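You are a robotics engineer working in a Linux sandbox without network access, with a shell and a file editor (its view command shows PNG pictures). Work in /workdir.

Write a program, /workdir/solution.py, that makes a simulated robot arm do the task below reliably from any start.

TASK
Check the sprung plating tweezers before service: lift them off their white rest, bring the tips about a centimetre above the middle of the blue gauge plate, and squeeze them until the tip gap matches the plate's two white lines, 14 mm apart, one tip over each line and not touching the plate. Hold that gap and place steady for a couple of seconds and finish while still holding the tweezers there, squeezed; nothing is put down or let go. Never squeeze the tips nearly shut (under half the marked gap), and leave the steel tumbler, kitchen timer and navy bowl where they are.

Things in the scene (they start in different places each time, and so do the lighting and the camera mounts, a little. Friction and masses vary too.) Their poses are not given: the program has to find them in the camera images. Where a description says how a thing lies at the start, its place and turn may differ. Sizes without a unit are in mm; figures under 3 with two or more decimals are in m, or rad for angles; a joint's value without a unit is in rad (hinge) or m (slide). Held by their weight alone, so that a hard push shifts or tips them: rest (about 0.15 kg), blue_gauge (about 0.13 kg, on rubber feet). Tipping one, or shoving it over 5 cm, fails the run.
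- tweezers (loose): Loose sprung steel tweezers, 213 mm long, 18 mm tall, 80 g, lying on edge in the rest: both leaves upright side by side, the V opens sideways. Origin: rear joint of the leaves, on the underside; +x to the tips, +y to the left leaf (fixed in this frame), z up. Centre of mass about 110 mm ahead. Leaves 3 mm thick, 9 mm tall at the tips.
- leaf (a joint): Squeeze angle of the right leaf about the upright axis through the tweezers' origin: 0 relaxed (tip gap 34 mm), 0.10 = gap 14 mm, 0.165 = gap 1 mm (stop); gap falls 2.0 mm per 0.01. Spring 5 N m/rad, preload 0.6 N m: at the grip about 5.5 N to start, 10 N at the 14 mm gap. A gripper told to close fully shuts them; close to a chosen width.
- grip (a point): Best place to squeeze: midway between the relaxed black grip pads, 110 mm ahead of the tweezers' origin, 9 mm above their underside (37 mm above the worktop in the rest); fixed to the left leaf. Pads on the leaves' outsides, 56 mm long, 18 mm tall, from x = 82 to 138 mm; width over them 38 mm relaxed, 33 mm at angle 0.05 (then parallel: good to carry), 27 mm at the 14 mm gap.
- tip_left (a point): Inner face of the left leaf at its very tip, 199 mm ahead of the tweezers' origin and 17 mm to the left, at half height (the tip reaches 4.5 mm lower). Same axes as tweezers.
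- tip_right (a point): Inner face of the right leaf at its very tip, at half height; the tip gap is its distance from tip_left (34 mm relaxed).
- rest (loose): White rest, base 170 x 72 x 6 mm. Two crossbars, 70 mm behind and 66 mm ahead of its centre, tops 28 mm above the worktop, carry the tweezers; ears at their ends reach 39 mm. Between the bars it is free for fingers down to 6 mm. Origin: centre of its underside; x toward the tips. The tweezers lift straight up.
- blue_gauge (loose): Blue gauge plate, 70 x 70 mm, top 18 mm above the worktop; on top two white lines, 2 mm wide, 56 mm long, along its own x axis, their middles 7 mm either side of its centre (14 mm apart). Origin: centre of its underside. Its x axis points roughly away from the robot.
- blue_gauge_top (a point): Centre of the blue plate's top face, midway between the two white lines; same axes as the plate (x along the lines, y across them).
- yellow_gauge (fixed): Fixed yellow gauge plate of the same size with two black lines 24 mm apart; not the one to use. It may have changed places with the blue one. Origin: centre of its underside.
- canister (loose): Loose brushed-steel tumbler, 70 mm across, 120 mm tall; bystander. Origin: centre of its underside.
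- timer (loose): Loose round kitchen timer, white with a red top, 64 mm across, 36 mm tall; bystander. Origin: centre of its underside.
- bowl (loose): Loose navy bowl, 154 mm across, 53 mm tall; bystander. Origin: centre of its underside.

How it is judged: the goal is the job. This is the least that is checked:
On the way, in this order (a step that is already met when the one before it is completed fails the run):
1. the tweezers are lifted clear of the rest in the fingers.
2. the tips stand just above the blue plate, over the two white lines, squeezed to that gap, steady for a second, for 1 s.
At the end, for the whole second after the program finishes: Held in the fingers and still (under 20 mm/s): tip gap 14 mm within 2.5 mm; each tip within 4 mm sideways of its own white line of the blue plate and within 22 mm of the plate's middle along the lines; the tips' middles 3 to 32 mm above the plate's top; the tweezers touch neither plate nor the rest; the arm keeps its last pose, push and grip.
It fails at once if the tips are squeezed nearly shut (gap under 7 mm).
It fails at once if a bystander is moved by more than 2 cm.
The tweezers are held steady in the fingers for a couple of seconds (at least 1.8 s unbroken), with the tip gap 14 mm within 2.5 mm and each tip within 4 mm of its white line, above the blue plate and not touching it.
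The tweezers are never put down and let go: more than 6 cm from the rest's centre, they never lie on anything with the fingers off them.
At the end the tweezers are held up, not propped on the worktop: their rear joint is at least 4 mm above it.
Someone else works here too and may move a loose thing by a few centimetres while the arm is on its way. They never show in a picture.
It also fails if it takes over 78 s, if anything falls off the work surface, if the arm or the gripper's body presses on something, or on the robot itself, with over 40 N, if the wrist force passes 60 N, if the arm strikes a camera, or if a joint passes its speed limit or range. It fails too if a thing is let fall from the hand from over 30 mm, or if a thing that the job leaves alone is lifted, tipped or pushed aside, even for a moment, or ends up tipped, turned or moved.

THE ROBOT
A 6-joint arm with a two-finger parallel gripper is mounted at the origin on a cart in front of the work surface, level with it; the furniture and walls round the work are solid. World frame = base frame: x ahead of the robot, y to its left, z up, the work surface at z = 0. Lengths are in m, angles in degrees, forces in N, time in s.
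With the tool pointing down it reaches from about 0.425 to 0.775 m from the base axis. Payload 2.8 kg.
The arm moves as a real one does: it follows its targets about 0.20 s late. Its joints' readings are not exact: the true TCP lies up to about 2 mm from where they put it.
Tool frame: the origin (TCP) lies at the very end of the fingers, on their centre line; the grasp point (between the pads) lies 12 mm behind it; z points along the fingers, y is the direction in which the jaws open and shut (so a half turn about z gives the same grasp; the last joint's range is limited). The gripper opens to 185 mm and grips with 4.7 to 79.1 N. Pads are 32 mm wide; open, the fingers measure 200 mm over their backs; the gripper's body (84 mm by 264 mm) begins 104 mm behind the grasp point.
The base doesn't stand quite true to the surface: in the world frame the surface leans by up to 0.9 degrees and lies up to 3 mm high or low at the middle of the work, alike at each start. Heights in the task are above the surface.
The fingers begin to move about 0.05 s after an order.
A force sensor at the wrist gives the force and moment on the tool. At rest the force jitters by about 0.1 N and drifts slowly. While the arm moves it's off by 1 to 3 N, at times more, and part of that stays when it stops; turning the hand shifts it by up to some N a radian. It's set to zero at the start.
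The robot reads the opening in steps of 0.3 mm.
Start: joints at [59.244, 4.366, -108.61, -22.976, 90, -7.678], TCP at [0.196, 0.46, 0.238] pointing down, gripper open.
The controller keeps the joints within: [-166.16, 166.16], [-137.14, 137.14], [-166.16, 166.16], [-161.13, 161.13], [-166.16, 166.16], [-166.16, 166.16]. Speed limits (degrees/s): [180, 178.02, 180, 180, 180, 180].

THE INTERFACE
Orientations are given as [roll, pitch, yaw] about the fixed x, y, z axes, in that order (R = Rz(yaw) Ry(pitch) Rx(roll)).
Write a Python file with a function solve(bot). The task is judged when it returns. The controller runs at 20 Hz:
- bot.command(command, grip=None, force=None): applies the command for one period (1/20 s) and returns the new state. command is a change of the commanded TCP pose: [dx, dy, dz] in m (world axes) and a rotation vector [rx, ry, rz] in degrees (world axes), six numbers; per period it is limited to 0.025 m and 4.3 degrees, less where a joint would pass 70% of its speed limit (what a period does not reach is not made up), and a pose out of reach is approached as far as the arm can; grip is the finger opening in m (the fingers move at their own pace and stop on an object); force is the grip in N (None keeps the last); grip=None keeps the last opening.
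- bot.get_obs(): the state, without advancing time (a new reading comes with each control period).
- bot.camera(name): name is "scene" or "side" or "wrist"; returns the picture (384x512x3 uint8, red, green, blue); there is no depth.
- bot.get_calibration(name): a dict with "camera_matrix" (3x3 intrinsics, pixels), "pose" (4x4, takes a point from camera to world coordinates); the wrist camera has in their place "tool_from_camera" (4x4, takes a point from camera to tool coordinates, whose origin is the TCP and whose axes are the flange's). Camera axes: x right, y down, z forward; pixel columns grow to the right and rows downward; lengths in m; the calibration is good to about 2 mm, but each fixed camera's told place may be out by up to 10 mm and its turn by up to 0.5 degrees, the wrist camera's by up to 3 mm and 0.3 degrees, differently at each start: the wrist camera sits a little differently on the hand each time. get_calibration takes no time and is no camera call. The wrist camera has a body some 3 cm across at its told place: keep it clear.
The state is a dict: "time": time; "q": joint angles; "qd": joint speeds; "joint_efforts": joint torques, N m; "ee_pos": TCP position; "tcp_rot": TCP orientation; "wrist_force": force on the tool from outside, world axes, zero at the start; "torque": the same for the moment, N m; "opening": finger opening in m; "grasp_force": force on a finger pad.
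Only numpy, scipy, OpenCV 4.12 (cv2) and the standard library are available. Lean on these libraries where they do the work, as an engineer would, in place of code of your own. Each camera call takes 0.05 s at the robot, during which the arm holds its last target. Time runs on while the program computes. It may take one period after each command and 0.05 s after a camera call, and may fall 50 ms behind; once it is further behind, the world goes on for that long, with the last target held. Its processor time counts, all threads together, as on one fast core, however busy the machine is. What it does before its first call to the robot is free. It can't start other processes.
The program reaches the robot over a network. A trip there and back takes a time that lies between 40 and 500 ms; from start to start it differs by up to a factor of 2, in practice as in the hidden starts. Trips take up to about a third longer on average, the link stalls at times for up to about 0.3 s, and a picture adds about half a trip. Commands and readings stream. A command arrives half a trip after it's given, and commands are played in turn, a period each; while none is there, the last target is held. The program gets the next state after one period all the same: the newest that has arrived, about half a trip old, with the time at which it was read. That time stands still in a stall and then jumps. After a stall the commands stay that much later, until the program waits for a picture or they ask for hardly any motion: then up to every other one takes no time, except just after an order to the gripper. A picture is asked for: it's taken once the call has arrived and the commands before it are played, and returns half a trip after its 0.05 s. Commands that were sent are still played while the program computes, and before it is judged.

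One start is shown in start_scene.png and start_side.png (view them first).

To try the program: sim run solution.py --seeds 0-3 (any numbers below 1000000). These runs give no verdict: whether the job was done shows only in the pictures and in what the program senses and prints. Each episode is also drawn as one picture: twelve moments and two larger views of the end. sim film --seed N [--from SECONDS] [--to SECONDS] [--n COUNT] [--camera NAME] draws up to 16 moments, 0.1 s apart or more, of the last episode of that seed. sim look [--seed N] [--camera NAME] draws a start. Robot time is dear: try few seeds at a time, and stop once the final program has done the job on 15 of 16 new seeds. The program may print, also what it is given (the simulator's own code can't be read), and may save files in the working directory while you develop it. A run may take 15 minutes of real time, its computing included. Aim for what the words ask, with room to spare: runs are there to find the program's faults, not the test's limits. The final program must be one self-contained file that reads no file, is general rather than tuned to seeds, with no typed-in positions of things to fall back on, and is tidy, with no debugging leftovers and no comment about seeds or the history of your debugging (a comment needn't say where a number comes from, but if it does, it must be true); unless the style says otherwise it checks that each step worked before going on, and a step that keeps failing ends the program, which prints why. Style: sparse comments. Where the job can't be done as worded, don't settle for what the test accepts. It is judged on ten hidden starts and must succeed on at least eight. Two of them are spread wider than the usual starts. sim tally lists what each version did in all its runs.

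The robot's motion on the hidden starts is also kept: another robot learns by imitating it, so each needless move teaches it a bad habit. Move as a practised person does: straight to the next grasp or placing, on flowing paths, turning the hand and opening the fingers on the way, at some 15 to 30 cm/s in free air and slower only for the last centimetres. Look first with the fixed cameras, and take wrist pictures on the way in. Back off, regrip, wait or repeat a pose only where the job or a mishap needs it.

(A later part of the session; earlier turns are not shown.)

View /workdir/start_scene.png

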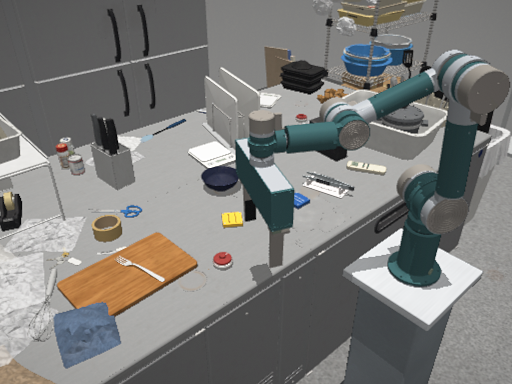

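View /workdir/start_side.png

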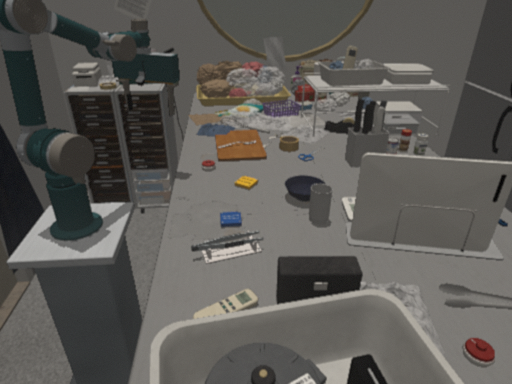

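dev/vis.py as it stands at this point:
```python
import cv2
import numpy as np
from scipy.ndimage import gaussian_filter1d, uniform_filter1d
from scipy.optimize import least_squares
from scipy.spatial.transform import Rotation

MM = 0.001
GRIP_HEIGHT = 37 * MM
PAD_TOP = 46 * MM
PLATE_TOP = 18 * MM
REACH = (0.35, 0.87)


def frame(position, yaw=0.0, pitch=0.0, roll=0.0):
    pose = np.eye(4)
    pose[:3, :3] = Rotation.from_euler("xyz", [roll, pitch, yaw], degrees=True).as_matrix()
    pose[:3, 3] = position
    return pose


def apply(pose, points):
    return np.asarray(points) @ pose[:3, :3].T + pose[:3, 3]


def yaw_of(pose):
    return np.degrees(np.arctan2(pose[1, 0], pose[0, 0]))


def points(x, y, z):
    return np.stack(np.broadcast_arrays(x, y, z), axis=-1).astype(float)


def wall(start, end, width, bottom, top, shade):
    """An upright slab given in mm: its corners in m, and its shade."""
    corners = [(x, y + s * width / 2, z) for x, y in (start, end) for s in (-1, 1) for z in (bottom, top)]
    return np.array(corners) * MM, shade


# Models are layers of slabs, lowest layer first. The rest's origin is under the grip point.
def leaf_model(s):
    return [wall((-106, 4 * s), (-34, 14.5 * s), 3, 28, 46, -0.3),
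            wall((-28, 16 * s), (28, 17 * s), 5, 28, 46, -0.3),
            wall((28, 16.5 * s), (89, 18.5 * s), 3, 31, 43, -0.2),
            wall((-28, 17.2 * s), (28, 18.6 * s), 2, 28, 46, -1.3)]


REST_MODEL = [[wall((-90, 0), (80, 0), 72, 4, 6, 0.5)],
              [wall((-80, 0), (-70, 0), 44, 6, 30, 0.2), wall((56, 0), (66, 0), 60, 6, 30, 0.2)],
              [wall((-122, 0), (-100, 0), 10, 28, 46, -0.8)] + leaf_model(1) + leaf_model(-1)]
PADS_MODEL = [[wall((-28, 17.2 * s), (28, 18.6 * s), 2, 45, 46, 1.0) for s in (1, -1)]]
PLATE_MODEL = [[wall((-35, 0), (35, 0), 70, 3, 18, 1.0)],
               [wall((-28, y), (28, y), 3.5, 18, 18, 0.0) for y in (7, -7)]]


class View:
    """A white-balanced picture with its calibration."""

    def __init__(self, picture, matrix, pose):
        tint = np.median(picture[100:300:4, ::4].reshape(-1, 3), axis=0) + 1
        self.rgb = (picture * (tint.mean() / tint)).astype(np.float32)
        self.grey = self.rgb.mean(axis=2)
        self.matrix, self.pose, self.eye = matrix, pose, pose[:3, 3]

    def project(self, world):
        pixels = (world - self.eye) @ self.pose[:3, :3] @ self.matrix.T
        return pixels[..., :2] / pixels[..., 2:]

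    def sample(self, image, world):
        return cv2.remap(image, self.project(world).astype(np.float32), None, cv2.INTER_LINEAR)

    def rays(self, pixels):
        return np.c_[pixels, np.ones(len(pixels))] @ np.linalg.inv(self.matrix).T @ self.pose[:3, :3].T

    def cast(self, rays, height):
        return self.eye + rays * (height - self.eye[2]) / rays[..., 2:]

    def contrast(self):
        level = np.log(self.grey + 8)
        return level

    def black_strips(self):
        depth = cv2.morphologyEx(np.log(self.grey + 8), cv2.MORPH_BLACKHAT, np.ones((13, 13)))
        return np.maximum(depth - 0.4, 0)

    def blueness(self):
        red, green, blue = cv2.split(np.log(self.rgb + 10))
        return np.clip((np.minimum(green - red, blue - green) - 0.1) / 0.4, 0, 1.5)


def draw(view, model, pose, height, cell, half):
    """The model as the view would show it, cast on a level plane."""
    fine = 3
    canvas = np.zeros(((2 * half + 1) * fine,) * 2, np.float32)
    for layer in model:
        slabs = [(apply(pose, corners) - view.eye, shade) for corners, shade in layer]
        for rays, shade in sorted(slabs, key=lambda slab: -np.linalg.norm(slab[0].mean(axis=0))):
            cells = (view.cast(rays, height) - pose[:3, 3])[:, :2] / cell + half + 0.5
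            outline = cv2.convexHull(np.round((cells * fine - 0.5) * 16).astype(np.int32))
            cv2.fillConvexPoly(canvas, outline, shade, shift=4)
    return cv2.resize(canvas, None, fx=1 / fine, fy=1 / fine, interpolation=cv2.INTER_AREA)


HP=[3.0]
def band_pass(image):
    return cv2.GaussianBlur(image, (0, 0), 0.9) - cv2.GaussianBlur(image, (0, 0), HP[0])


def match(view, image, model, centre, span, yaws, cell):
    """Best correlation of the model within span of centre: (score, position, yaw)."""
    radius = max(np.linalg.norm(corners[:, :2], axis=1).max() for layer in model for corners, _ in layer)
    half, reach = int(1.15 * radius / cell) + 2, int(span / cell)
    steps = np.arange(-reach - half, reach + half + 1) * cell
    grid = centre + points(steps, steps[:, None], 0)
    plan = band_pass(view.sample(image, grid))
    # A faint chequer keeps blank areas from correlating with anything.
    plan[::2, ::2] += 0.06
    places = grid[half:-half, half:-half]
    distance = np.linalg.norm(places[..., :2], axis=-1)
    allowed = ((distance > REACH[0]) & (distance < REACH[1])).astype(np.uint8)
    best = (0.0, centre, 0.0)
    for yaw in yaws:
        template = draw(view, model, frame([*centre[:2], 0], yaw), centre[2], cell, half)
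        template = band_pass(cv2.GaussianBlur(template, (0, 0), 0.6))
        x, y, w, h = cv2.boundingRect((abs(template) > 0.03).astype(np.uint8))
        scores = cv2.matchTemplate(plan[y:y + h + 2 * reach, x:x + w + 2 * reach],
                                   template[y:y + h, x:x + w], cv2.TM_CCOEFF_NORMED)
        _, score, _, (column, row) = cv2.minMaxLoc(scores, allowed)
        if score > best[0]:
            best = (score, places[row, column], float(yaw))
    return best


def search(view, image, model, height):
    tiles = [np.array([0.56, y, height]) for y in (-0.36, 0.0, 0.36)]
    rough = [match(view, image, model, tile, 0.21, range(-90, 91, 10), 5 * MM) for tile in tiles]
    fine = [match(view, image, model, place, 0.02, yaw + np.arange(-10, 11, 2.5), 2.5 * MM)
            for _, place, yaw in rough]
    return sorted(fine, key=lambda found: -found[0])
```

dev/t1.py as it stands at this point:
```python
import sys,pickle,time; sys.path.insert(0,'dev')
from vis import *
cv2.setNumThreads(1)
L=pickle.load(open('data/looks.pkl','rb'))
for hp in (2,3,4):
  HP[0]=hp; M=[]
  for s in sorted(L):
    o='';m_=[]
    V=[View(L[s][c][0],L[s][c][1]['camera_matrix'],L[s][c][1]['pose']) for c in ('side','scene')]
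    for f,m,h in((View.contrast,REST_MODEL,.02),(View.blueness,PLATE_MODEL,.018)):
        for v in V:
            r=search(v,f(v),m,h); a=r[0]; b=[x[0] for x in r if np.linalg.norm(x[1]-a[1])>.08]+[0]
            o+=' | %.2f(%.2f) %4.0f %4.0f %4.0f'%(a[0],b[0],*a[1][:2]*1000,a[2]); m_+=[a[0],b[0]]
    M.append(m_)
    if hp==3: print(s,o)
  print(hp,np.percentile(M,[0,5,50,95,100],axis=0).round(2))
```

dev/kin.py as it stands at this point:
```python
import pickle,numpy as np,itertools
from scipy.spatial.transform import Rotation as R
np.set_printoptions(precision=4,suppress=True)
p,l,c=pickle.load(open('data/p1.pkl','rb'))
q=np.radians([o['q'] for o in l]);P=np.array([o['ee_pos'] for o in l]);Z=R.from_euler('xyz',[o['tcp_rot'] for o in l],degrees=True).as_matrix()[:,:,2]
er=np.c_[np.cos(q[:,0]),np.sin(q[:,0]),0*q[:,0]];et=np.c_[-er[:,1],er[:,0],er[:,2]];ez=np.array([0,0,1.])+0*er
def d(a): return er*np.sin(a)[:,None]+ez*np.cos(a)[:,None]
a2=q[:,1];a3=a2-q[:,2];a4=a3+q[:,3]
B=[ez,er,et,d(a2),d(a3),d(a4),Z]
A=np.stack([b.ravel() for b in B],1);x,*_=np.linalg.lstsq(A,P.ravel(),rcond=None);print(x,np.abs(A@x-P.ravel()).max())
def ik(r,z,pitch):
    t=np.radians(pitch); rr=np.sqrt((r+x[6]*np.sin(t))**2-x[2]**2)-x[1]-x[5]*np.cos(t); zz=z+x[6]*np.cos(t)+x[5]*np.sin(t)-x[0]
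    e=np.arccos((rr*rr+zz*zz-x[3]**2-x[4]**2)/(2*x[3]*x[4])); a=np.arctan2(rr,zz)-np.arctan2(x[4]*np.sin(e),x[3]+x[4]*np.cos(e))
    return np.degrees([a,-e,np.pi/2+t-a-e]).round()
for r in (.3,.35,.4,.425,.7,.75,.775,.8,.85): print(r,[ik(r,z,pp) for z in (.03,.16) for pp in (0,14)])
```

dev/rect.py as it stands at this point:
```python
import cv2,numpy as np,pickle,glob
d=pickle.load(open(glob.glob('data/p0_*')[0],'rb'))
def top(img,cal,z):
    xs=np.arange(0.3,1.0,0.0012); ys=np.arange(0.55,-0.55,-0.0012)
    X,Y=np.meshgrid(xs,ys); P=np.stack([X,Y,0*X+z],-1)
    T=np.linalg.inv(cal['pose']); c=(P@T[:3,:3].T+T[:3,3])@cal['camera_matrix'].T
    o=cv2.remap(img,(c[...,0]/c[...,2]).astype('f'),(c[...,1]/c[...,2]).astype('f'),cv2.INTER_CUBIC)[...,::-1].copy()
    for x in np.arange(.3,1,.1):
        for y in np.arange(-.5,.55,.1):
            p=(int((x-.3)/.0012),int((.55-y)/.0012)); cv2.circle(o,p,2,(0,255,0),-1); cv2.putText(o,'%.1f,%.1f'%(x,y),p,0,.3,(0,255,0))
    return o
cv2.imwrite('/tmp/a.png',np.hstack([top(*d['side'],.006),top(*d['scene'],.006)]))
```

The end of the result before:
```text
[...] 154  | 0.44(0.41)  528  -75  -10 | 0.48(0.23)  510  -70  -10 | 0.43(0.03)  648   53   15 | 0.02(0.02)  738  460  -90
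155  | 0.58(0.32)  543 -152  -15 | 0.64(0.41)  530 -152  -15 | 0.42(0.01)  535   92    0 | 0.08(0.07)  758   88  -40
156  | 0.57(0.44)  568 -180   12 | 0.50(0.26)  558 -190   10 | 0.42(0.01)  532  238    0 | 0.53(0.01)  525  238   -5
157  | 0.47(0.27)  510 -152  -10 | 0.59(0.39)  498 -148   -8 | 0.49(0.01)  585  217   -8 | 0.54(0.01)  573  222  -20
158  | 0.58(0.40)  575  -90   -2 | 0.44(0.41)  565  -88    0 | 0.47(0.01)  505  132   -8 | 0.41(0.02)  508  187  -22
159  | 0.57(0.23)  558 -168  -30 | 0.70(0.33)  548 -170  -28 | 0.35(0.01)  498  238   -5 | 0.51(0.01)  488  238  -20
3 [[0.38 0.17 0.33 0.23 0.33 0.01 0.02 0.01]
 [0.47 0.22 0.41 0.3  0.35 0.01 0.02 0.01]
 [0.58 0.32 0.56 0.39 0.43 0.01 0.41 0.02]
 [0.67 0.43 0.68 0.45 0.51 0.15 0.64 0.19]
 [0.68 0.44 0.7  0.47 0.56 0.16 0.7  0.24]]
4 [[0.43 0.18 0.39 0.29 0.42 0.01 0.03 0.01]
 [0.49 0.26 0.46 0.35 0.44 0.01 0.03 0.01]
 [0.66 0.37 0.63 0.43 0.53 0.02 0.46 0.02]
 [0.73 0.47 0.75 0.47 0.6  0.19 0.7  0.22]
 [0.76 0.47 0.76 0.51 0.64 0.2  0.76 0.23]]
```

```bash
cd /workdir; python3 - <<'E'
s=open('dev/vis.py').read()
s=s[:s.index('HP=[3.0]')]
s=s.replace("from scipy.ndimage import gaussian_filter1d, uniform_filter1d","from scipy.ndimage import gaussian_filter1d, maximum_filter, uniform_filter1d")
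s=s.replace('''    def contrast(self):
        level = np.log(self.grey + 8)
        return level
''','''    def lightness(self):
        return np.log(self.grey + 8)
''').replace("cv2.morphologyEx(np.log(self.grey + 8),","cv2.morphologyEx(self.lightness(),")
s+='''def band_pass(image, coarse):
    return cv2.GaussianBlur(image, (0, 0), 0.9) - cv2.blur(cv2.blur(image, (coarse,) * 2), (coarse,) * 2)


def correlate(view, image, model, centre, span, yaws, cell, coarse):
    """Scores by yaw, row and column for the model within span of centre, and the places they stand for."""
    radius = max(np.linalg.norm(corners[:, :2], axis=1).max() for layer in model for corners, _ in layer)
    half, reach = int(1.15 * radius / cell) + 3, int(span / cell)
    steps = np.arange(-reach - half, reach + half + 1) * cell
    grid = centre + points(steps, steps[:, None], 0)
    plan = band_pass(view.sample(image, grid), coarse)
    plan[::2, ::2] += 0.06  # keeps blank areas from correlating
    places = grid[half:-half, half:-half]
    scores = []
    for yaw in yaws:
        template = draw(view, model, frame([*centre[:2], 0], yaw), centre[2], cell, half)
        template = cv2.GaussianBlur(template, (7, 7), 0.6)
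        x, y, w, h = cv2.boundingRect((template != 0).astype(np.uint8))
        scores.append(cv2.matchTemplate(plan[y:y + h + 2 * reach, x:x + w + 2 * reach],
                                        band_pass(template, coarse)[y:y + h, x:x + w], cv2.TM_CCOEFF_NORMED))
    distance = np.linalg.norm(places[..., :2], axis=-1)
    return np.maximum(scores, 0) * ((distance > REACH[0]) & (distance < REACH[1])), places


def peak(scores, places, yaws):
    turn, row, column = np.unravel_index(scores.argmax(), scores.shape)
    return scores[turn, row, column], places[row, column], float(yaws[turn])


def survey(views, feature, model, height, max_yaw, coarse):
    """Search the arm's reach in the fixed views, one of which may be blocked: (score, position, yaw)."""
    images = [feature(view) for view in views]
    yaws = np.arange(-max_yaw, max_yaw + 1, 7.5)
    found = []
    for y in (-0.33, -0.11, 0.11, 0.33):
        tile = np.array([np.mean(REACH) - 0.05, y, height])
        total = 0
        for view, image in zip(views, images):
            scores, places = correlate(view, image, model, tile, 0.23, yaws, 5 * MM, coarse)
            total = total + maximum_filter(scores, (1, 5, 5)) ** 2
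        total *= abs(places[..., 1] - y) < 0.115
        _, place, yaw = peak(total, places, yaws)
        turns = yaw + np.arange(-10, 11, 2.5)
        scores, places, turns = zip(*(
            peak(*correlate(view, image, model, place, 0.025, turns, 2.5 * MM, coarse), turns)
            for view, image in zip(views, images)))
        weights = np.array(scores) ** 6 + 1e-12
        found.append((np.linalg.norm(scores), np.average(places, 0, weights), np.average(turns, 0, weights)))
    return sorted(found, key=lambda candidate: -candidate[0])
'''
open('dev/vis.py','w').write(s)
E
cat > dev/t1.py <<'E'
import sys,pickle,time; sys.path.insert(0,'dev')
from vis import *
cv2.setNumThreads(1)
L=pickle.load(open('data/looks.pkl','rb'))
M=[]
for s in sorted(L):
    o='';m_=[];t=time.process_time()
    V=[View(L[s][c][0],L[s][c][1]['camera_matrix'],L[s][c][1]['pose']) for c in ('side','scene')]
    for f,m,h,my,co in((View.lightness,REST_MODEL,.02,82.5,11),(View.blueness,PLATE_MODEL,.018,37.5,41)):
        r=survey(V,f,m,h,my,co); a=r[0]; b=[x[0] for x in r if np.linalg.norm(x[1]-a[1])>.08]+[0]
        o+=' | %.2f(%.2f) %4.0f %4.0f %4.0f'%(a[0],b[0],*a[1][:2]*1000,a[2]); m_+=[a[0],b[0],a[0]-b[0]]
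    M.append(m_); print(s,o,'%.2f'%(time.process_time()-t))
print(np.percentile(M,[0,5,50,95,100],axis=0).round(2))
E
OMP_NUM_THREADS=1 python3 dev/t1.py
```

```text
100  | 0.89(0.51)  526  -72   -7 | 1.17(0.33)  530  289  -11 0.34
101  | 0.98(0.44)  501 -199    4 | 0.83(0.54)  542  142    8 0.33
102  | 1.04(0.42)  539 -222  -29 | 0.77(0.23)  622   80   -7 0.34
103  | 0.92(0.48)  513 -274   -4 | 0.77(0.05)  672   22    8 0.33
104  | 1.06(0.54)  571 -158  -15 | 1.14(0.41)  568  267   -0 0.34
105  | 0.81(0.50)  514  -77    8 | 0.76(0.29)  585  103   12 0.35
106  | 0.92(0.53)  490 -108   26 | 1.14(0.06)  587  260  -20 0.34
107  | 0.99(0.53)  470 -146   33 | 0.99(0.05)  605  170  -12 0.34
108  | 1.00(0.49)  545 -241    5 | 0.82(0.45)  708   -3   -2 0.35
109  | 1.00(0.44)  571 -201  -26 | 1.14(0.05)  641  217   -6 0.34
110  | 0.81(0.55)  495 -155   17 | 1.25(0.04)  663  201  -12 0.34
111  | 1.05(0.40)  483 -203   -4 | 1.21(0.39)  539  344   11 0.33
112  | 0.95(0.51)  555 -160   -4 | 0.91(0.04)  537  143   13 0.32
113  | 0.94(0.52)  583 -132   38 | 0.83(0.54)  685   55    2 0.33
114  | 1.00(0.43)  496 -243   15 | 0.84(0.25)  637   20  -17 0.33
115  | 1.01(0.46)  521 -250   -2 | 1.08(0.19)  582  355  -15 0.34
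116  | 0.84(0.47)  478  -21   43 | 0.92(0.37)  697   58  -13 0.34
117  | 0.78(0.54)  417 -313    4 | 1.14(0.06)  462  359   -9 0.34
118  | 1.00(0.48)  523 -216   -5 | 0.79(0.34)  622   72   12 0.34
119  | 1.04(0.52)  557 -126  -21 | 1.12(0.06)  598  208   17 0.35
120  | 0.92(0.51)  539 -151   32 | 1.15(0.37)  500  272   -4 0.34
121  | 1.01(0.56)  516 -122   11 | 1.21(0.37)  556  325    9 0.33
122  | 0.90(0.48)  550 -249  -38 | 0.82(0.25)  585   93    8 0.32
123  | 0.84(0.55)  583 -146  -13 | 0.83(0.34)  595  -15  -10 0.32
124  | 0.83(0.60)  511  -43   35 | 0.87(0.34)  702   53  -13 0.32
125  | 1.04(0.45)  507 -227  -39 | 1.08(0.27)  608  322   14 0.33
126  | 0.71(0.56)  580  -42   37 | 1.18(0.27)  512  290  -17 0.33
127  | 1.02(0.51)  528 -132   16 | 1.19(0.05)  662  195  -14 0.34
128  | 0.96(0.45)  515 -256  -30 | 0.82(0.28)  495  120   -8 0.34
129  | 0.86(0.53)  480 -114   40 | 0.90(0.14)  562  165   18 0.35
130  | 0.95(0.49)  485 -179   16 | 1.12(0.05)  635  244   12 0.34
131  | 1.05(0.52)  501 -150  -26 | 1.17(0.06)  511  262    9 0.33
132  | 1.01(0.44)  461 -230    4 | 0.85(0.25)  635   83   20 0.34
133  | 0.86(0.57)  564 -206   -8 | 0.82(0.32)  680   35    7 0.34
134  | 0.92(0.53)  531 -132   35 | 0.83(0.47)  485  108   -8 0.33
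135  | 0.88(0.53)  528 -164   50 | 0.84(0.33)  630  -38  -12 0.34
136  | 1.03(0.44)  479 -263   -4 | 1.19(0.05)  644  184  -14 0.34
137  | 1.00(0.44)  459 -194   20 | 1.10(0.28)  599  352   13 0.35
138  | 0.86(0.53)  516  -60   22 | 1.22(0.53)  570  308  -12 0.34
139  | 0.94(0.53)  570  -90  -22 | 0.81(0.26)  643   38  -12 0.33
140  | 0.96(0.54)  554 -120   -6 | 1.21(0.06)  465  249   11 0.33
141  | 0.81(0.51)  524  -40  -25 | 1.18(0.30)  581  406   -8 0.32
142  | 0.93(0.46)  419 -296   33 | 1.11(0.29)  514  367   13 0.32
143  | 1.02(0.49)  567 -166    6 | 0.82(0.44)  687   38    8 0.33
144  | 1.09(0.53)  497 -245  -20 | 1.20(0.42)  569  285   -3 0.34
145  | 0.91(0.49)  576 -114   18 | 1.02(0.06)  484  224  -11 0.33
146  | 0.81(0.43)  503 -200    1 | 0.91(0.25)  520  -27   -8 0.34
147  | 0.74(0.51)  583  -32  -10 | 0.83(0.26)  675   60  -13 0.34
148  | 0.98(0.44)  550 -228  -16 | 0.78(0.04)  670    2   17 0.35
149  | 1.04(0.46)  455 -263   18 | 0.82(0.33)  617  -35  -12 0.38
150  | 0.99(0.50)  558 -137    6 | 1.11(0.31)  603  300    8 0.36
151  | 0.79(0.60)  582 -235   27 | 0.82(0.05)  612    5   17 0.35
152  | 1.06(0.54)  555 -161  -11 | 1.11(0.25)  521  328    8 0.37
153  | 0.98(0.50)  495 -141   33 | 1.20(0.20)  541  254  -14 0.38
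154  | 0.77(0.54)  517  -71   -9 | 0.83(0.04)  645   52   20 0.34
155  | 1.04(0.52)  535 -152  -16 | 0.79(0.33)  535   95   12 0.32
156  | 0.90(0.53)  565 -183   10 | 1.09(0.06)  527  241   -8 0.33
157  | 0.94(0.57)  502 -149   -8 | 1.19(0.05)  577  221  -19 0.33
158  | 0.90(0.51)  575  -90   -2 | 0.95(0.34)  505  135  -15 0.34
159  | 1.01(0.45)  551 -169  -28 | 1.08(0.08)  487  240  -20 0.33
[[0.71 0.4  0.14 0.76 0.04 0.28]
 [0.78 0.43 0.23 0.78 0.04 0.37]
 [0.95 0.51 0.45 1.01 0.26 0.78]
 [1.05 0.57 0.59 1.21 0.48 1.13]
 [1.09 0.6  0.65 1.25 0.54 1.21]]
```

```bash
cd /workdir; cp dev/vis.py dev/vis2.py; cat >> dev/vis2.py <<'E'


def edge(profile, steps):
    """Where the profile rises most steeply, and how steeply."""
    slope = gaussian_filter1d(profile, 3, order=1)
    return steps[slope.argmax()], slope.max()


def centre_on_fingers(picture, matrix, mount, opening):
    """The wrist camera's mount, shifted so that the finger ends appear where they are."""
    view = View(picture, matrix, mount)
    along, across = np.linspace(-8, 8, 17)[:, None] * MM, opening / 2 + np.arange(9, -9, -0.1) * MM
    ends = [edge(view.sample(view.grey, points(along, s * across, 0)).mean(axis=0), s * across)[0] for s in (1, -1)]
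    scale = opening / (ends[0] - ends[1])
    shifted = mount.copy()
    shifted[1:3, 3] = (mount[1:3, 3] - [np.mean(ends), 0]) * scale
    return shifted if np.abs(shifted - mount).max() < 7 * MM else mount


def find_grip(view, guess):
    """Pose of the grip point of the resting tweezers, from their two black pads; None if not seen."""
    yaws = yaw_of(guess) + np.arange(-30, 31, 3)
    centre = apply(guess, [0, 0, PAD_TOP - GRIP_HEIGHT])
    score, centre, yaw = peak(*correlate(view, view.black_strips(), PADS_MODEL, centre, 0.08, yaws, MM, 15), yaws)
    if score < 0.45:
        return None
    stations, across = np.array([-14, -2, 10, 22]) * MM, np.arange(-4, 4.1, 0.1) * MM
    for _ in range(3):
        top, offsets, ends = frame(centre, yaw), [], []
        for s in (1, -1):
            for station in stations:
                x = station + np.linspace(-3, 3, 13)[:, None] * MM
                profile = view.sample(view.grey, apply(top, points(x, s * pad_line(x) + across, 0))).mean(axis=0)
                level = (profile.min() + min(profile[:30].max(), profile[-30:].max())) / 2
                offsets.append(np.average(across, weights=np.maximum(level - profile, 1e-6)))
            x = np.arange(20, 36, 0.1) * MM
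            strip = points(x, s * pad_line(x) + offsets[-1] + np.linspace(-0.4, 0.4, 5)[:, None] * MM, 0)
            profile = view.sample(view.grey, apply(top, strip)).mean(axis=0)
            ends.append(edge(np.minimum(profile, profile[-50:].min()), x)[0])
        left, right = np.reshape(offsets, (2, -1))
        turn, shift = np.polyfit(stations, (left + right) / 2, 1)
        scale = 1 + np.median(left - right) / (2 * pad_line(0))
        centre = view.eye + (apply(top, [np.mean(ends) - 28 * MM, shift, 0]) - view.eye) / scale
        yaw += np.degrees(turn)
    print('  grip score %.2f' % score, (centre * 1000).round(1), round(yaw, 1))
    if abs(centre[2] - PAD_TOP) > 15 * MM:
        return None
    return frame(centre - [0, 0, PAD_TOP - GRIP_HEIGHT], yaw)


def pad_line(x):
    """Sideways place of a relaxed pad's middle, x ahead of the grip point."""
    return 17.9 * MM + 0.025 * x
E
cat > dev/t2.py <<'E'
import sys,pickle,time; sys.path.insert(0,'dev')
from vis2 import *
p,l,c=pickle.load(open('data/p1.pkl','rb')); K=c['camera_matrix'];M=c['tool_from_camera']
for i in range(5):
    im,o=p[i]; M2=centre_on_fingers(im,K,M,o['opening']); print((M2-M)[:3,3]*1000)
    v=View(im,K,frame(o['ee_pos'],*o['tcp_rot'][::-1])@M2); find_grip(v,frame([.5,-.255,.037],-30))
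    if i==0:
        s=np.arange(-50,50,.1)*MM
        a=v.sample(im,apply(frame([.657,.195,.018],-18.5),points(s,s[:,None],0)))[...,::-1].copy()
        b=v.sample(v.blueness(),apply(frame([.657,.195,.018],-18.5),points(s,s[:,None],0)))
        cv2.imwrite('/tmp/a.png',np.hstack([a,np.dstack([b*170]*3)]))
E
python3 dev/t2.py
```

View /tmp/a.png

```text
[ 0.00000000e+00 -5.00000000e-01  1.38777878e-13]
[ 0.00000000e+00 -5.00000000e-01  1.38777878e-13]
  grip score 0.92 [ 522.1 -257.    46.8] -26.7
[ 0.00000000e+00 -5.00000000e-01  1.38777878e-13]
  grip score 0.92 [ 522.5 -254.3   47.2] -26.6
[ 0.00000000e+00 -5.00000000e-01  1.38777878e-13]
  grip score 0.86 [ 522.3 -254.4   40.3] -26.6
[ 0.00000000e+00 -5.00000000e-01  1.38777878e-13]
  grip score 0.91 [ 522.2 -254.5   47. ] -26.7
[ WARN:0@0.584] global loadsave.cpp:1063 imwrite_ Unsupported depth image for selected encoder is fallbacked to CV_8U.
```

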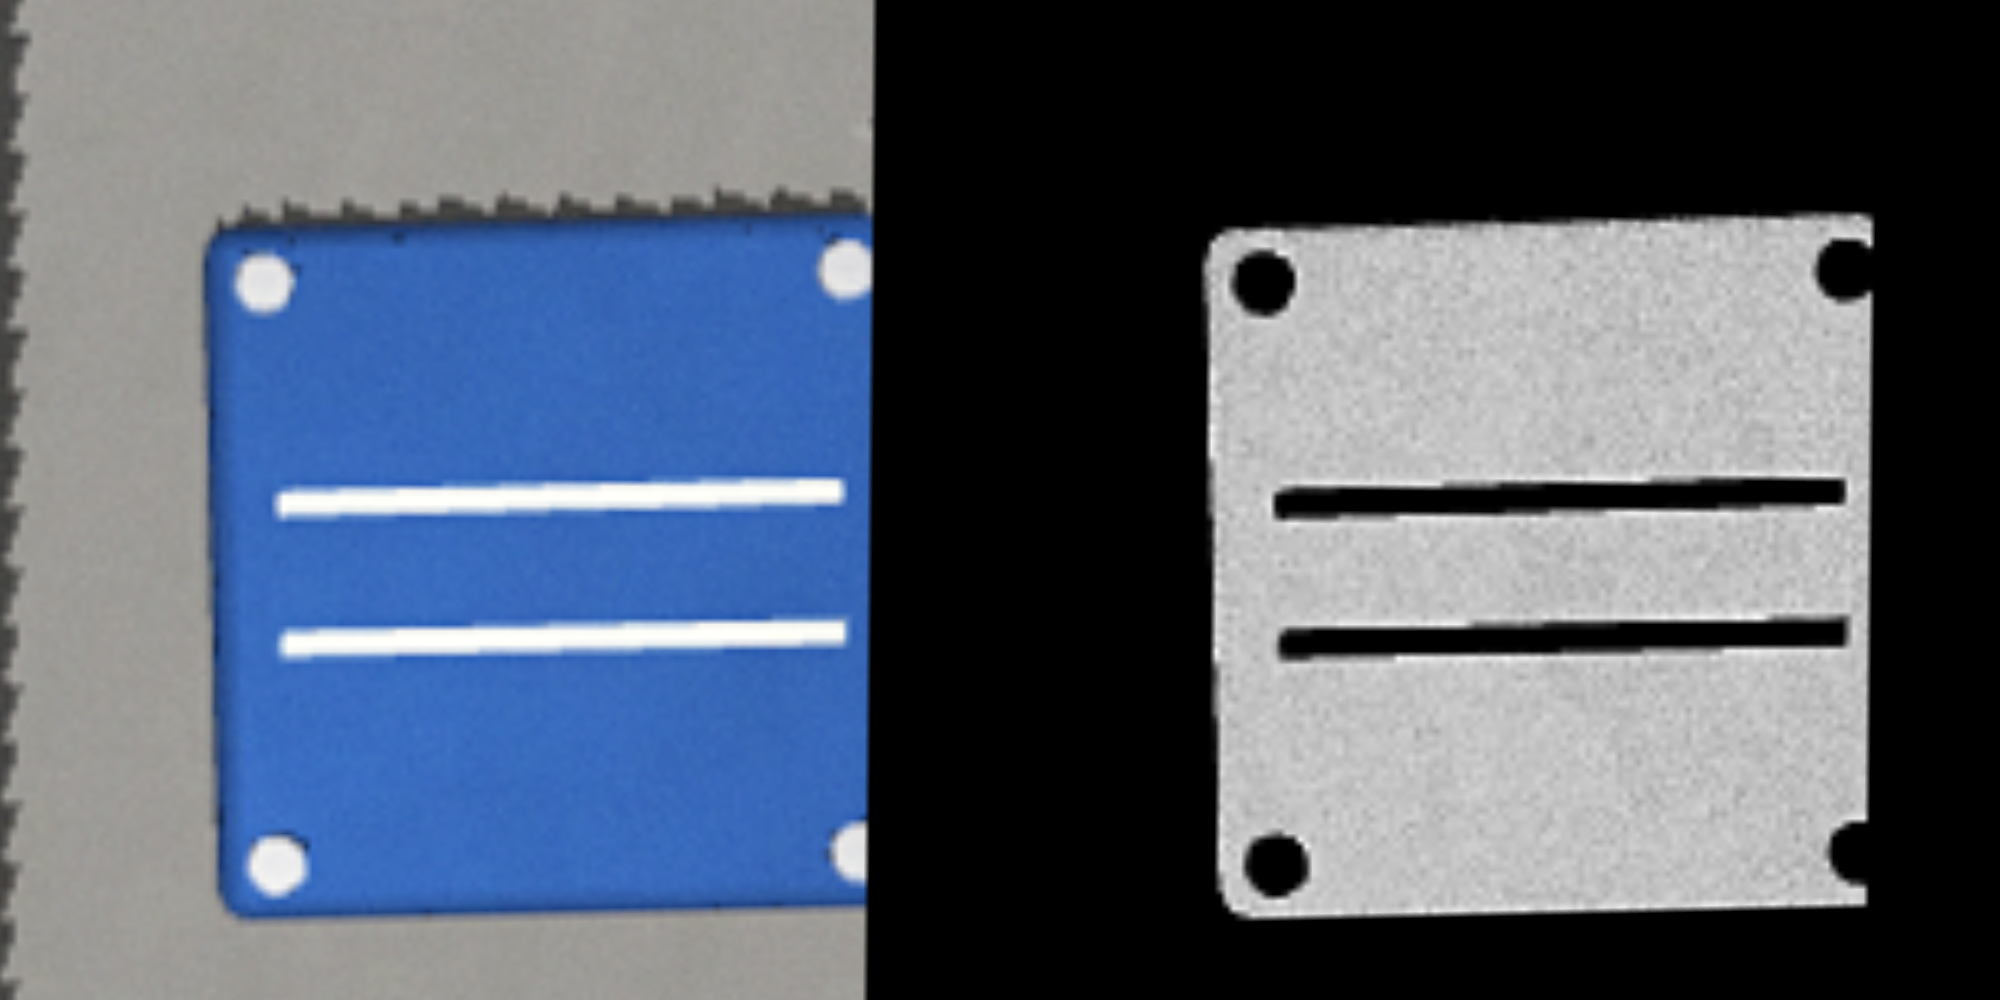

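```bash
cd /workdir; python3 - <<'E'
s=open('dev/vis2.py').read()
head='''"""Lift the sprung tweezers off their rest and hold them, squeezed to 14 mm, over the blue gauge plate."""
import cv2
import numpy as np
from scipy.interpolate import BSpline
from scipy.ndimage import gaussian_filter1d, maximum_filter, uniform_filter1d
from scipy.optimize import least_squares
from scipy.spatial.transform import Rotation

cv2.setNumThreads(1)

MM = 0.001
PERIOD = 0.05
REACH = (0.35, 0.87)
TRIES = 4

GRIP_HEIGHT = 37 * MM
PAD_TOP = 46 * MM
GRIP_TO_TIPS = 89 * MM
PLATE_TOP = 18 * MM
GAP = 14 * MM
TIP_HEIGHT = 14 * MM  # of the tips' middles above the plate

GRASP_DEPTH = 11 * MM
LOOK_HEIGHT = 80 * MM
LIFT = 105 * MM  # carries the tweezers higher than the tumbler
OPEN_WIDTH = 100 * MM
CARRY_WIDTH = 32.5 * MM
SQUEEZE_WIDTH = 28 * MM
MIN_WIDTH = 26 * MM
GAP_PER_WIDTH = 2.1
GRIP_FORCE = 25
HOLD_TIME = 2.6


class Failure(Exception):
    pass


'''
s=head+s[s.index('def frame('):]
s=s.replace("    return sorted(found, key=lambda candidate: -candidate[0])","    return max(found, key=lambda candidate: candidate[0])")
s=s.replace('''    def rays(self, pixels):
        return np.c_[pixels, np.ones(len(pixels))] @ np.linalg.inv(self.matrix).T @ self.pose[:3, :3].T

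''','')
s=s.replace("    print('  grip score %.2f' % score, (centre * 1000).round(1), round(yaw, 1))\n","")
s+='''

def find_plate(view, guess, tips):
    """Pose of the blue plate's top, from its lines and corner screws; None if not seen."""
    clear = np.ones_like(view.grey)
    for corners, _ in HELD_OUTLINE:
        outline = cv2.convexHull(view.project(apply(tips, corners)).astype(np.int32))
        cv2.fillConvexPoly(clear, outline, 0)
    blue = view.blue_share()
    yaws = yaw_of(guess) + np.arange(-42, 43, 3)
    score, centre, yaw = peak(
        *correlate(view, (blue - 0.5) * clear, PLATE_MODEL, guess[:3, 3], 0.08, yaws, 1.25 * MM, 25), yaws)
    if score < 0.4:
        return None

    def pose_of(fit):
        return frame(fit[:3] * MM, fit[3])

    def misses(fit):
        local = apply(np.linalg.inv(pose_of(fit)), view.cast(rays, fit[2] * MM))
        return ((local[:, :2] / MM - marks) * weights).ravel()

    # A screw fixes both coordinates, a piece of line only the sideways one.
    features = [((x, y), (1, 1)) for x in (-29, 29) for y in (-29, 29)]
    features += [((x, y), (0, 1)) for x in range(-21, 22, 6) for y in (-7, 7)]
    steps = np.arange(-4.6, 4.7, 0.2)
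    window, disc = points(steps, steps[:, None], 0), np.hypot(steps, steps[:, None]) < 4.6
    fit = np.r_[centre / MM, yaw]
    for _ in range(4):
        seen = []
        for mark, weight in features:
            patch = apply(pose_of(fit), (window + [*mark, 0]) * MM)
            white = np.clip(0.7 - view.sample(blue, patch)[disc], 0, None) / 0.7
            if view.sample(clear, patch)[disc].min() > 0.99 and 0.12 < white.mean() < 0.7:
                seen.append((np.average(patch[disc], 0, white) - view.eye, mark, weight))
        if len(seen) < 3 or not any(weight[0] for _, _, weight in seen):
            return None
        rays, marks, weights = map(np.array, zip(*seen))
        fit = least_squares(lambda fit: np.r_[misses(fit), 0.02 * (fit[2] - centre[2] / MM)],
                            fit, loss="soft_l1", f_scale=0.3).x
    if np.abs(misses(fit)).max() > 1.5 or abs(fit[2] * MM - PLATE_TOP) > 15 * MM:
        return None
    return pose_of(fit)


def find_tips(view, plate, tips):
    """Sideways places of the left and right tips' inner faces in the frame tips; None if not seen."""
    blue, found = view.blue_share(), []
    x, outward = np.arange(-36, -3, 0.5)[:, None] * MM, np.arange(1, 18, 0.05) * MM
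    for s in (1, -1):
        leaf = apply(tips, points(x, s * (outward - 0.025 * x), 4 * MM))
        below = np.abs(apply(np.linalg.inv(plate), view.cast(leaf - view.eye, plate[2, 3]))) / MM
        on_line = (below[..., 0] < 29) & (abs(below[..., 1] - 7) < 1.6)
        on_blue = (below[..., 0] < 33) & (below[..., 1] < 24) & ~on_line
        cover = ((0.5 - view.sample(blue, leaf)) * on_blue).mean(axis=0)
        cover = uniform_filter1d(cover, 60)
        if cover.max() < 0.03:
            return None
        found.append(s * (outward[cover.argmax()] - 1.5 * MM))
    return found


def ease(u):
    u = np.clip(u, 0, 1)
    return u * u * (3 - 2 * u)


def apart(a, b):
    """Distance and angle between two poses."""
    turn = Rotation.from_matrix(a[:3, :3] @ b[:3, :3].T)
    return np.linalg.norm(a[:3, 3] - b[:3, 3]), np.degrees(turn.magnitude())


class Arm:
    def __init__(self, bot):
        self.bot = bot
        self.target = self.pose()
        self.width = self.read("opening")
        calibration = bot.get_calibration("wrist")
        self.matrix, self.mount = np.array(calibration["camera_matrix"]), np.array(calibration["tool_from_camera"])
        self.centred = False

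    def read(self, key):
        return self.bot.get_obs()[key]

    def pose(self):
        state = self.bot.get_obs()
        return frame(state["ee_pos"], *state["tcp_rot"][::-1])

    def wait(self, seconds):
        for _ in range(round(seconds / PERIOD)):
            self.bot.command(np.zeros(6))

    def move(self, goal, via=(), speed=0.28, ramps=(0.45, 0.6), turning=(0, 1), width=None):
        """One smooth stroke that rounds the via points; turning is the share of the path the hand turns in."""
        corners = np.array([self.target[:3, 3], *via, goal[:3, 3]])
        degree = min(2, len(corners) - 1)
        knots = np.pad(np.linspace(0, 1, len(corners) - degree + 1), degree, "edge")
        path = BSpline(knots, corners, degree)(np.linspace(0, 1, 400))
        arc = np.r_[0, np.linalg.norm(np.diff(path, axis=0), axis=1).cumsum()]
        turn = Rotation.from_matrix(goal[:3, :3] @ self.target[:3, :3].T).as_rotvec(degrees=True)
        cruise = max(arc[-1] / speed, np.linalg.norm(turn) / np.ptp(turning) / 50)
        duration = max(cruise + sum(ramps) / 2, sum(ramps))
        times = np.linspace(0, duration, round(duration / PERIOD) + 1)
        progress = (ease(times / ramps[0]) * ease((duration - times) / ramps[1]))[:-1].cumsum()
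        progress /= progress[-1]
        places = np.stack([np.interp(progress * arc[-1], arc, axis) for axis in path.T], axis=1)
        turns = ease((progress - turning[0]) / np.ptp(turning))[:, None] * turn
        widths = np.interp(progress[1:], [0, 0.8], [self.width, width or self.width])
        for step, self.width in zip(np.diff(np.c_[places, turns], axis=0), widths):
            self.bot.command(step, grip=self.width, force=GRIP_FORCE)
        self.target = goal

    def close_to(self, width, seconds):
        """Bring the fingers to a width, slowing down as they near it."""
        for left in np.linspace(1, 0, round(seconds / PERIOD) + 1)[1:]:
            self.bot.command(np.zeros(6), grip=width + (self.width - width) * left ** 2, force=GRIP_FORCE)
        self.width = width

    def look(self):
        """A wrist view, taken once the arm has caught up with its target."""
        self.wait(0.25)
        picture = self.bot.camera("wrist")
        for _ in range(10):
            if np.abs(self.read("qd")).max() < 2:
                break
            self.wait(PERIOD)
        pose = self.pose()
        distance, angle = apart(pose, self.target)
        if distance > 5 * MM or angle > 1.5:
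            self.target = pose
        if not self.centred:
            self.mount = centre_on_fingers(picture, self.matrix, self.mount, self.read("opening"))
            self.centred = True
        return View(picture, self.matrix, pose @ self.mount)

    def look_around(self):
        calibrations = {name: self.bot.get_calibration(name) for name in ("side", "scene")}
        return [View(self.bot.camera(name), np.array(c["camera_matrix"]), np.array(c["pose"]))
                for name, c in calibrations.items()]

    def holds(self):
        """Whether the spring pushes back at the ordered width; allows for a late reading."""
        for _ in range(24):
            if self.read("grasp_force") > 3 and abs(self.read("opening") - self.width) < 4 * MM:
                return True
            self.wait(PERIOD)
        return False


def spot_tweezers(views):
    score, place, yaw = survey(views, View.lightness, REST_MODEL, 20 * MM, 82.5, 11)
    if score < 0.4:
        raise Failure("the fixed cameras do not show the tweezers on their rest")
    return frame([*place[:2], GRIP_HEIGHT], yaw)


def spot_plate(views):
    score, place, yaw = survey(views, View.blueness, PLATE_MODEL, PLATE_TOP, 37.5, 41)
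    if score < 0.4:
        raise Failure("the fixed cameras do not show the blue plate")
    return frame(place, yaw)


def reach_tweezers(arm, guess):
    """Bring the open fingers down astride the pads; returns the grip pose as seen from there."""
    above = frame([-15 * MM, 0, LOOK_HEIGHT]) @ HAND_AT_GRIP
    goal = guess @ above
    # The path bows outward to keep the hand away from the base.
    bow = (arm.target[:3, 3] + goal[:3, 3]) / 2
    bow[:2] *= max(1, 2 * 0.46 / np.linalg.norm(bow[:2]) - 1)
    bow[2] = max(arm.target[2, 3], goal[2, 3])
    arm.move(goal, [bow], width=OPEN_WIDTH)
    for _ in range(TRIES + 2):
        grip = find_grip(arm.look(), guess)
        up = [*arm.target[:2, 3], goal[2, 3]]
        if grip is None:
            guess = spot_tweezers(arm.look_around())
            arm.move(guess @ above, [up])
            continue
        guess, grasp = grip, grip @ HAND_AT_GRIP
        offset = np.abs(apply(np.linalg.inv(grasp), arm.pose()[:3, 3])) / MM
        if (offset < [4, 2, 4]).all() and apart(grasp, arm.target)[1] < 2.5:
            return grip
        over = [*grasp[:2, 3], (grasp[2, 3] + arm.target[2, 3]) / 2]
        arm.move(grasp, [over], speed=0.16, ramps=(0.3, 0.6), turning=(0, 0.7))
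    raise Failure("could not line the fingers up with the tweezers' pads")


def grasp_tweezers(arm, guess):
    """Returns the pose of the point between the tips in the tool frame."""
    for _ in range(2):
        guess = reach_tweezers(arm, guess)
        ahead, _, depth = apply(np.linalg.inv(arm.pose()), guess[:3, 3])
        arm.close_to(CARRY_WIDTH, 0.75)
        if arm.holds():
            return frame([ahead + GRIP_TO_TIPS, 0, depth], roll=180)
        arm.close_to(OPEN_WIDTH, 0.5)
    raise Failure("the fingers did not close on the tweezers")


def check_held(arm):
    if not arm.holds():
        raise Failure("the tweezers are no longer in the fingers")


def tips_goal(plate):
    """The tips dip, so that the fingers and the rear joint clear whatever lies before the plate."""
    dip = np.interp(np.linalg.norm(plate[:2, 3]), [0.72, 0.86], [14, 4])
    return plate @ frame([0, 0, TIP_HEIGHT], pitch=dip)


def carry_to_plate(arm, held, guess):
    """Lift, carry and lower the tips over the plate; returns the plate's pose."""
    height = arm.target[2, 3] + LIFT
    for _ in range(TRIES):
        goal = guess @ frame([-GRIP_TO_TIPS - 25 * MM, 0, height - PLATE_TOP], roll=180)
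        start, top = arm.target[:3, 3], np.array([*arm.target[:2, 3], height])
        rise, across = abs(height - start[2]), np.linalg.norm(goal[:3, 3] - top) + MM
        corner = top + (goal[:3, 3] - top) * min(0.9, 0.13 / across)
        arm.move(goal, [start + 0.1 * (top - start), top, corner], turning=(0.4 * rise / (rise + across), 1))
        view = arm.look()
        check_held(arm)
        plate = find_plate(view, guess, arm.pose() @ held)
        if plate is not None:
            goal = tips_goal(plate) @ np.linalg.inv(held)
            over = goal[:3, 3] + [0, 0, 40 * MM]
            arm.move(goal, [over], speed=0.15, ramps=(0.35, 0.7), turning=(0, 0.85))
            return plate
        guess = spot_plate(arm.look_around())
    raise Failure("the wrist camera does not find the blue plate")


def squeeze_and_hold(arm, held, plate):
    """Squeeze to the marked gap and watch it, correcting gap or place only when they are off."""
    arm.close_to(SQUEEZE_WIDTH, 0.6)
    steady_since, faults = None, 0
    while faults < 3 * TRIES:
        view = arm.look()
        check_held(arm)
        tips = arm.pose() @ held
        seen = find_plate(view, plate, tips)
        if seen is None:
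            fault = "the blue plate went out of sight"
            plate = carry_to_plate(arm, held, plate)
        else:
            plate = seen
            fault = correct(arm, plate, tips, find_tips(view, plate, tips), 1 if steady_since is None else 1.6)
        if fault:
            steady_since, faults = None, faults + 1
        elif steady_since is None:
            steady_since = arm.read("time")
        elif arm.read("time") - steady_since > HOLD_TIME:
            return
    raise Failure(f"no steady hold: {fault}")


def correct(arm, plate, tips, sides, slack):
    """Mend what is wrong with the tips' place and gap; returns what it was, or None."""
    fault = None if sides else "the tips cannot be made out"
    if sides:
        tips = tips @ frame([0, np.mean(sides), 0])
    goal = tips_goal(plate)
    offset = np.abs(apply(np.linalg.inv(plate), tips[:3, 3]) - [0, 0, TIP_HEIGHT]) / MM
    if (offset > slack * np.array([6, 1.3, 4])).any() or apart(goal, tips)[1] > 5 * slack:
        arm.move(goal @ np.linalg.inv(tips) @ arm.target, speed=0.1, ramps=(0.25, 0.35))
        fault = "the tips are not over the lines"
    if sides and abs(sides[0] - sides[1] - GAP) > slack * MM:
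        width = arm.width - (sides[0] - sides[1] - GAP) / GAP_PER_WIDTH
        arm.close_to(np.clip(width, MIN_WIDTH, CARRY_WIDTH), 0.3)
        fault = "the tip gap does not match the lines"
    return fault


def solve(bot):
    arm = Arm(bot)
    try:
        views = arm.look_around()
        tweezers, plate = spot_tweezers(views), spot_plate(views)
        held = grasp_tweezers(arm, tweezers)
        plate = carry_to_plate(arm, held, plate)
        squeeze_and_hold(arm, held, plate)
        print("Done: holding the tweezers over the blue plate at the marked gap.")
    except Failure as reason:
        print(f"Stopped: {reason}.")
'''
s=s.replace('''for y in (7, -7)]]
''','''for y in (7, -7)]]
# What the held tweezers and the fingers may hide, about the point between the tips.
HELD_OUTLINE = [wall((-90, 0), (3, 0), 32, -5, 7, 0), wall((-140, 0), (-70, 0), 70, -12, 30, 0)]
HAND_AT_GRIP = frame([0, 0, -GRASP_DEPTH], roll=180)
''')
open('solution.py','w').write(s)
E
cat > dev/hook.py <<'E'


import pickle as _pk, time as _tm
_solve=solve
def solve(bot):
    np.set_printoptions(precision=1,suppress=True,linewidth=200)
    rec={'log':[],'pics':[],'calls':[]}; G=globals()
    class B:
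        def get_obs(s): return bot.get_obs()
        def get_calibration(s,n): return bot.get_calibration(n)
        def command(s,c,grip=None,force=None):
            o=bot.command(c,grip=grip,force=force); rec['log'].append((c,grip,o)); return o
        def camera(s,n):
            im=bot.camera(n); rec['pics'].append((n,im,bot.get_obs(),bot.get_calibration(n))); return im
    def wrap(n):
        f=G[n]
        def g(*a):
            t=_tm.process_time(); r=f(*a); t=_tm.process_time()-t; o=bot.get_obs()
            if n=='survey': d='%.2f %s %.0f'%(r[0],r[1]*1e3,r[2])
            elif n=='centre_on_fingers': d=(r-a[2])[:3,3]*1e3
            elif r is None: d=None
            elif n=='find_tips':
                d='gap %.2f mid %.2f rel %s'%((r[0]-r[1])*1e3,np.mean(r[:2])*1e3,apply(np.linalg.inv(a[1])@a[2],[0,np.mean(r[:2]),0])*1e3)
            else: d='%s %.1f'%(r[:3,3]*1e3,yaw_of(r))
            if n.startswith('find'): rec['calls'].append((n,len(rec['pics'])-1,a[0].matrix,a[0].pose,a[1:],r))
            print('%5.1f %s %s | w %.1f f %.1f cpu %.2f'%(o['time'],n,d,o['opening']*1e3,o['grasp_force'],t)); return r
        G[n]=g
    for n in ('survey','centre_on_fingers','find_grip','find_plate','find_tips'): wrap(n)
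    try: _solve(B())
    finally:
        name='run_%d'%int(rec['pics'][0][1].sum()); print(name); _pk.dump(rec,open('/workdir/data/%s.pkl'%name,'wb'))
E
cat solution.py dev/hook.py > dev/dbg.py; sim run dev/dbg.py --seeds 0
```

```text
seed 0: stopped at 11.18 s: the program stopped with an error, or used up its computing time (11.18 s, 0.28 s of it while the program computed)
  peaks (forces smoothed over 0.04 s; joint_speed as a share of its limit): {'wrist_N': 2.49, 'joint_speed': 0.23}
  printed:
    Traceback (most recent call last):
      File "/workdir/dev/dbg.py", line 541, in solve
        try: _solve(B())
             ~~~~~~^^^^^
      File "/workdir/dev/dbg.py", line 508, in solve
        plate = carry_to_plate(arm, held, plate)
      File "/workdir/dev/dbg.py", line 451, in carry_to_plate
        plate = find_plate(view, guess, arm.pose() @ held)
      File "/workdir/dev/dbg.py", line 530, in g
        t=_tm.process_time(); r=f(*a); t=_tm.process_time()-t; o=bot.get_obs()
                                ~^^^^
      File "/workdir/dev/dbg.py", line 236, in find_plate
        blue = view.blue_share()
               ^^^^^^^^^^^^^^^
    AttributeError: 'View' object has no attribute 'blue_share'
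      1.0 survey 0.98 [ 511.8 -250.6   20. ] -28 | w 184.7 f 0.0 cpu 0.25
      1.0 survey 1.21 [651.3 199.   18. ] -22 | w 184.7 f 0.0 cpu 0.09
      5.1 centre_on_fingers [ 0.  -0.5  0. ] | w 100.2 f 0.0 cpu 0.00
      5.1 find_grip [ 522.3 -254.8   37.8] -26.7 | w 100.2 f 0.0 cpu 0.03
      6.8 find_grip [ 523.3 -254.9   37.4] -26.6 | w 100.2 f 0.0 cpu 0.03
    run_55716560
seed 0 drawn, picture: /workdir/pics/film_3_0.png
1 run
```

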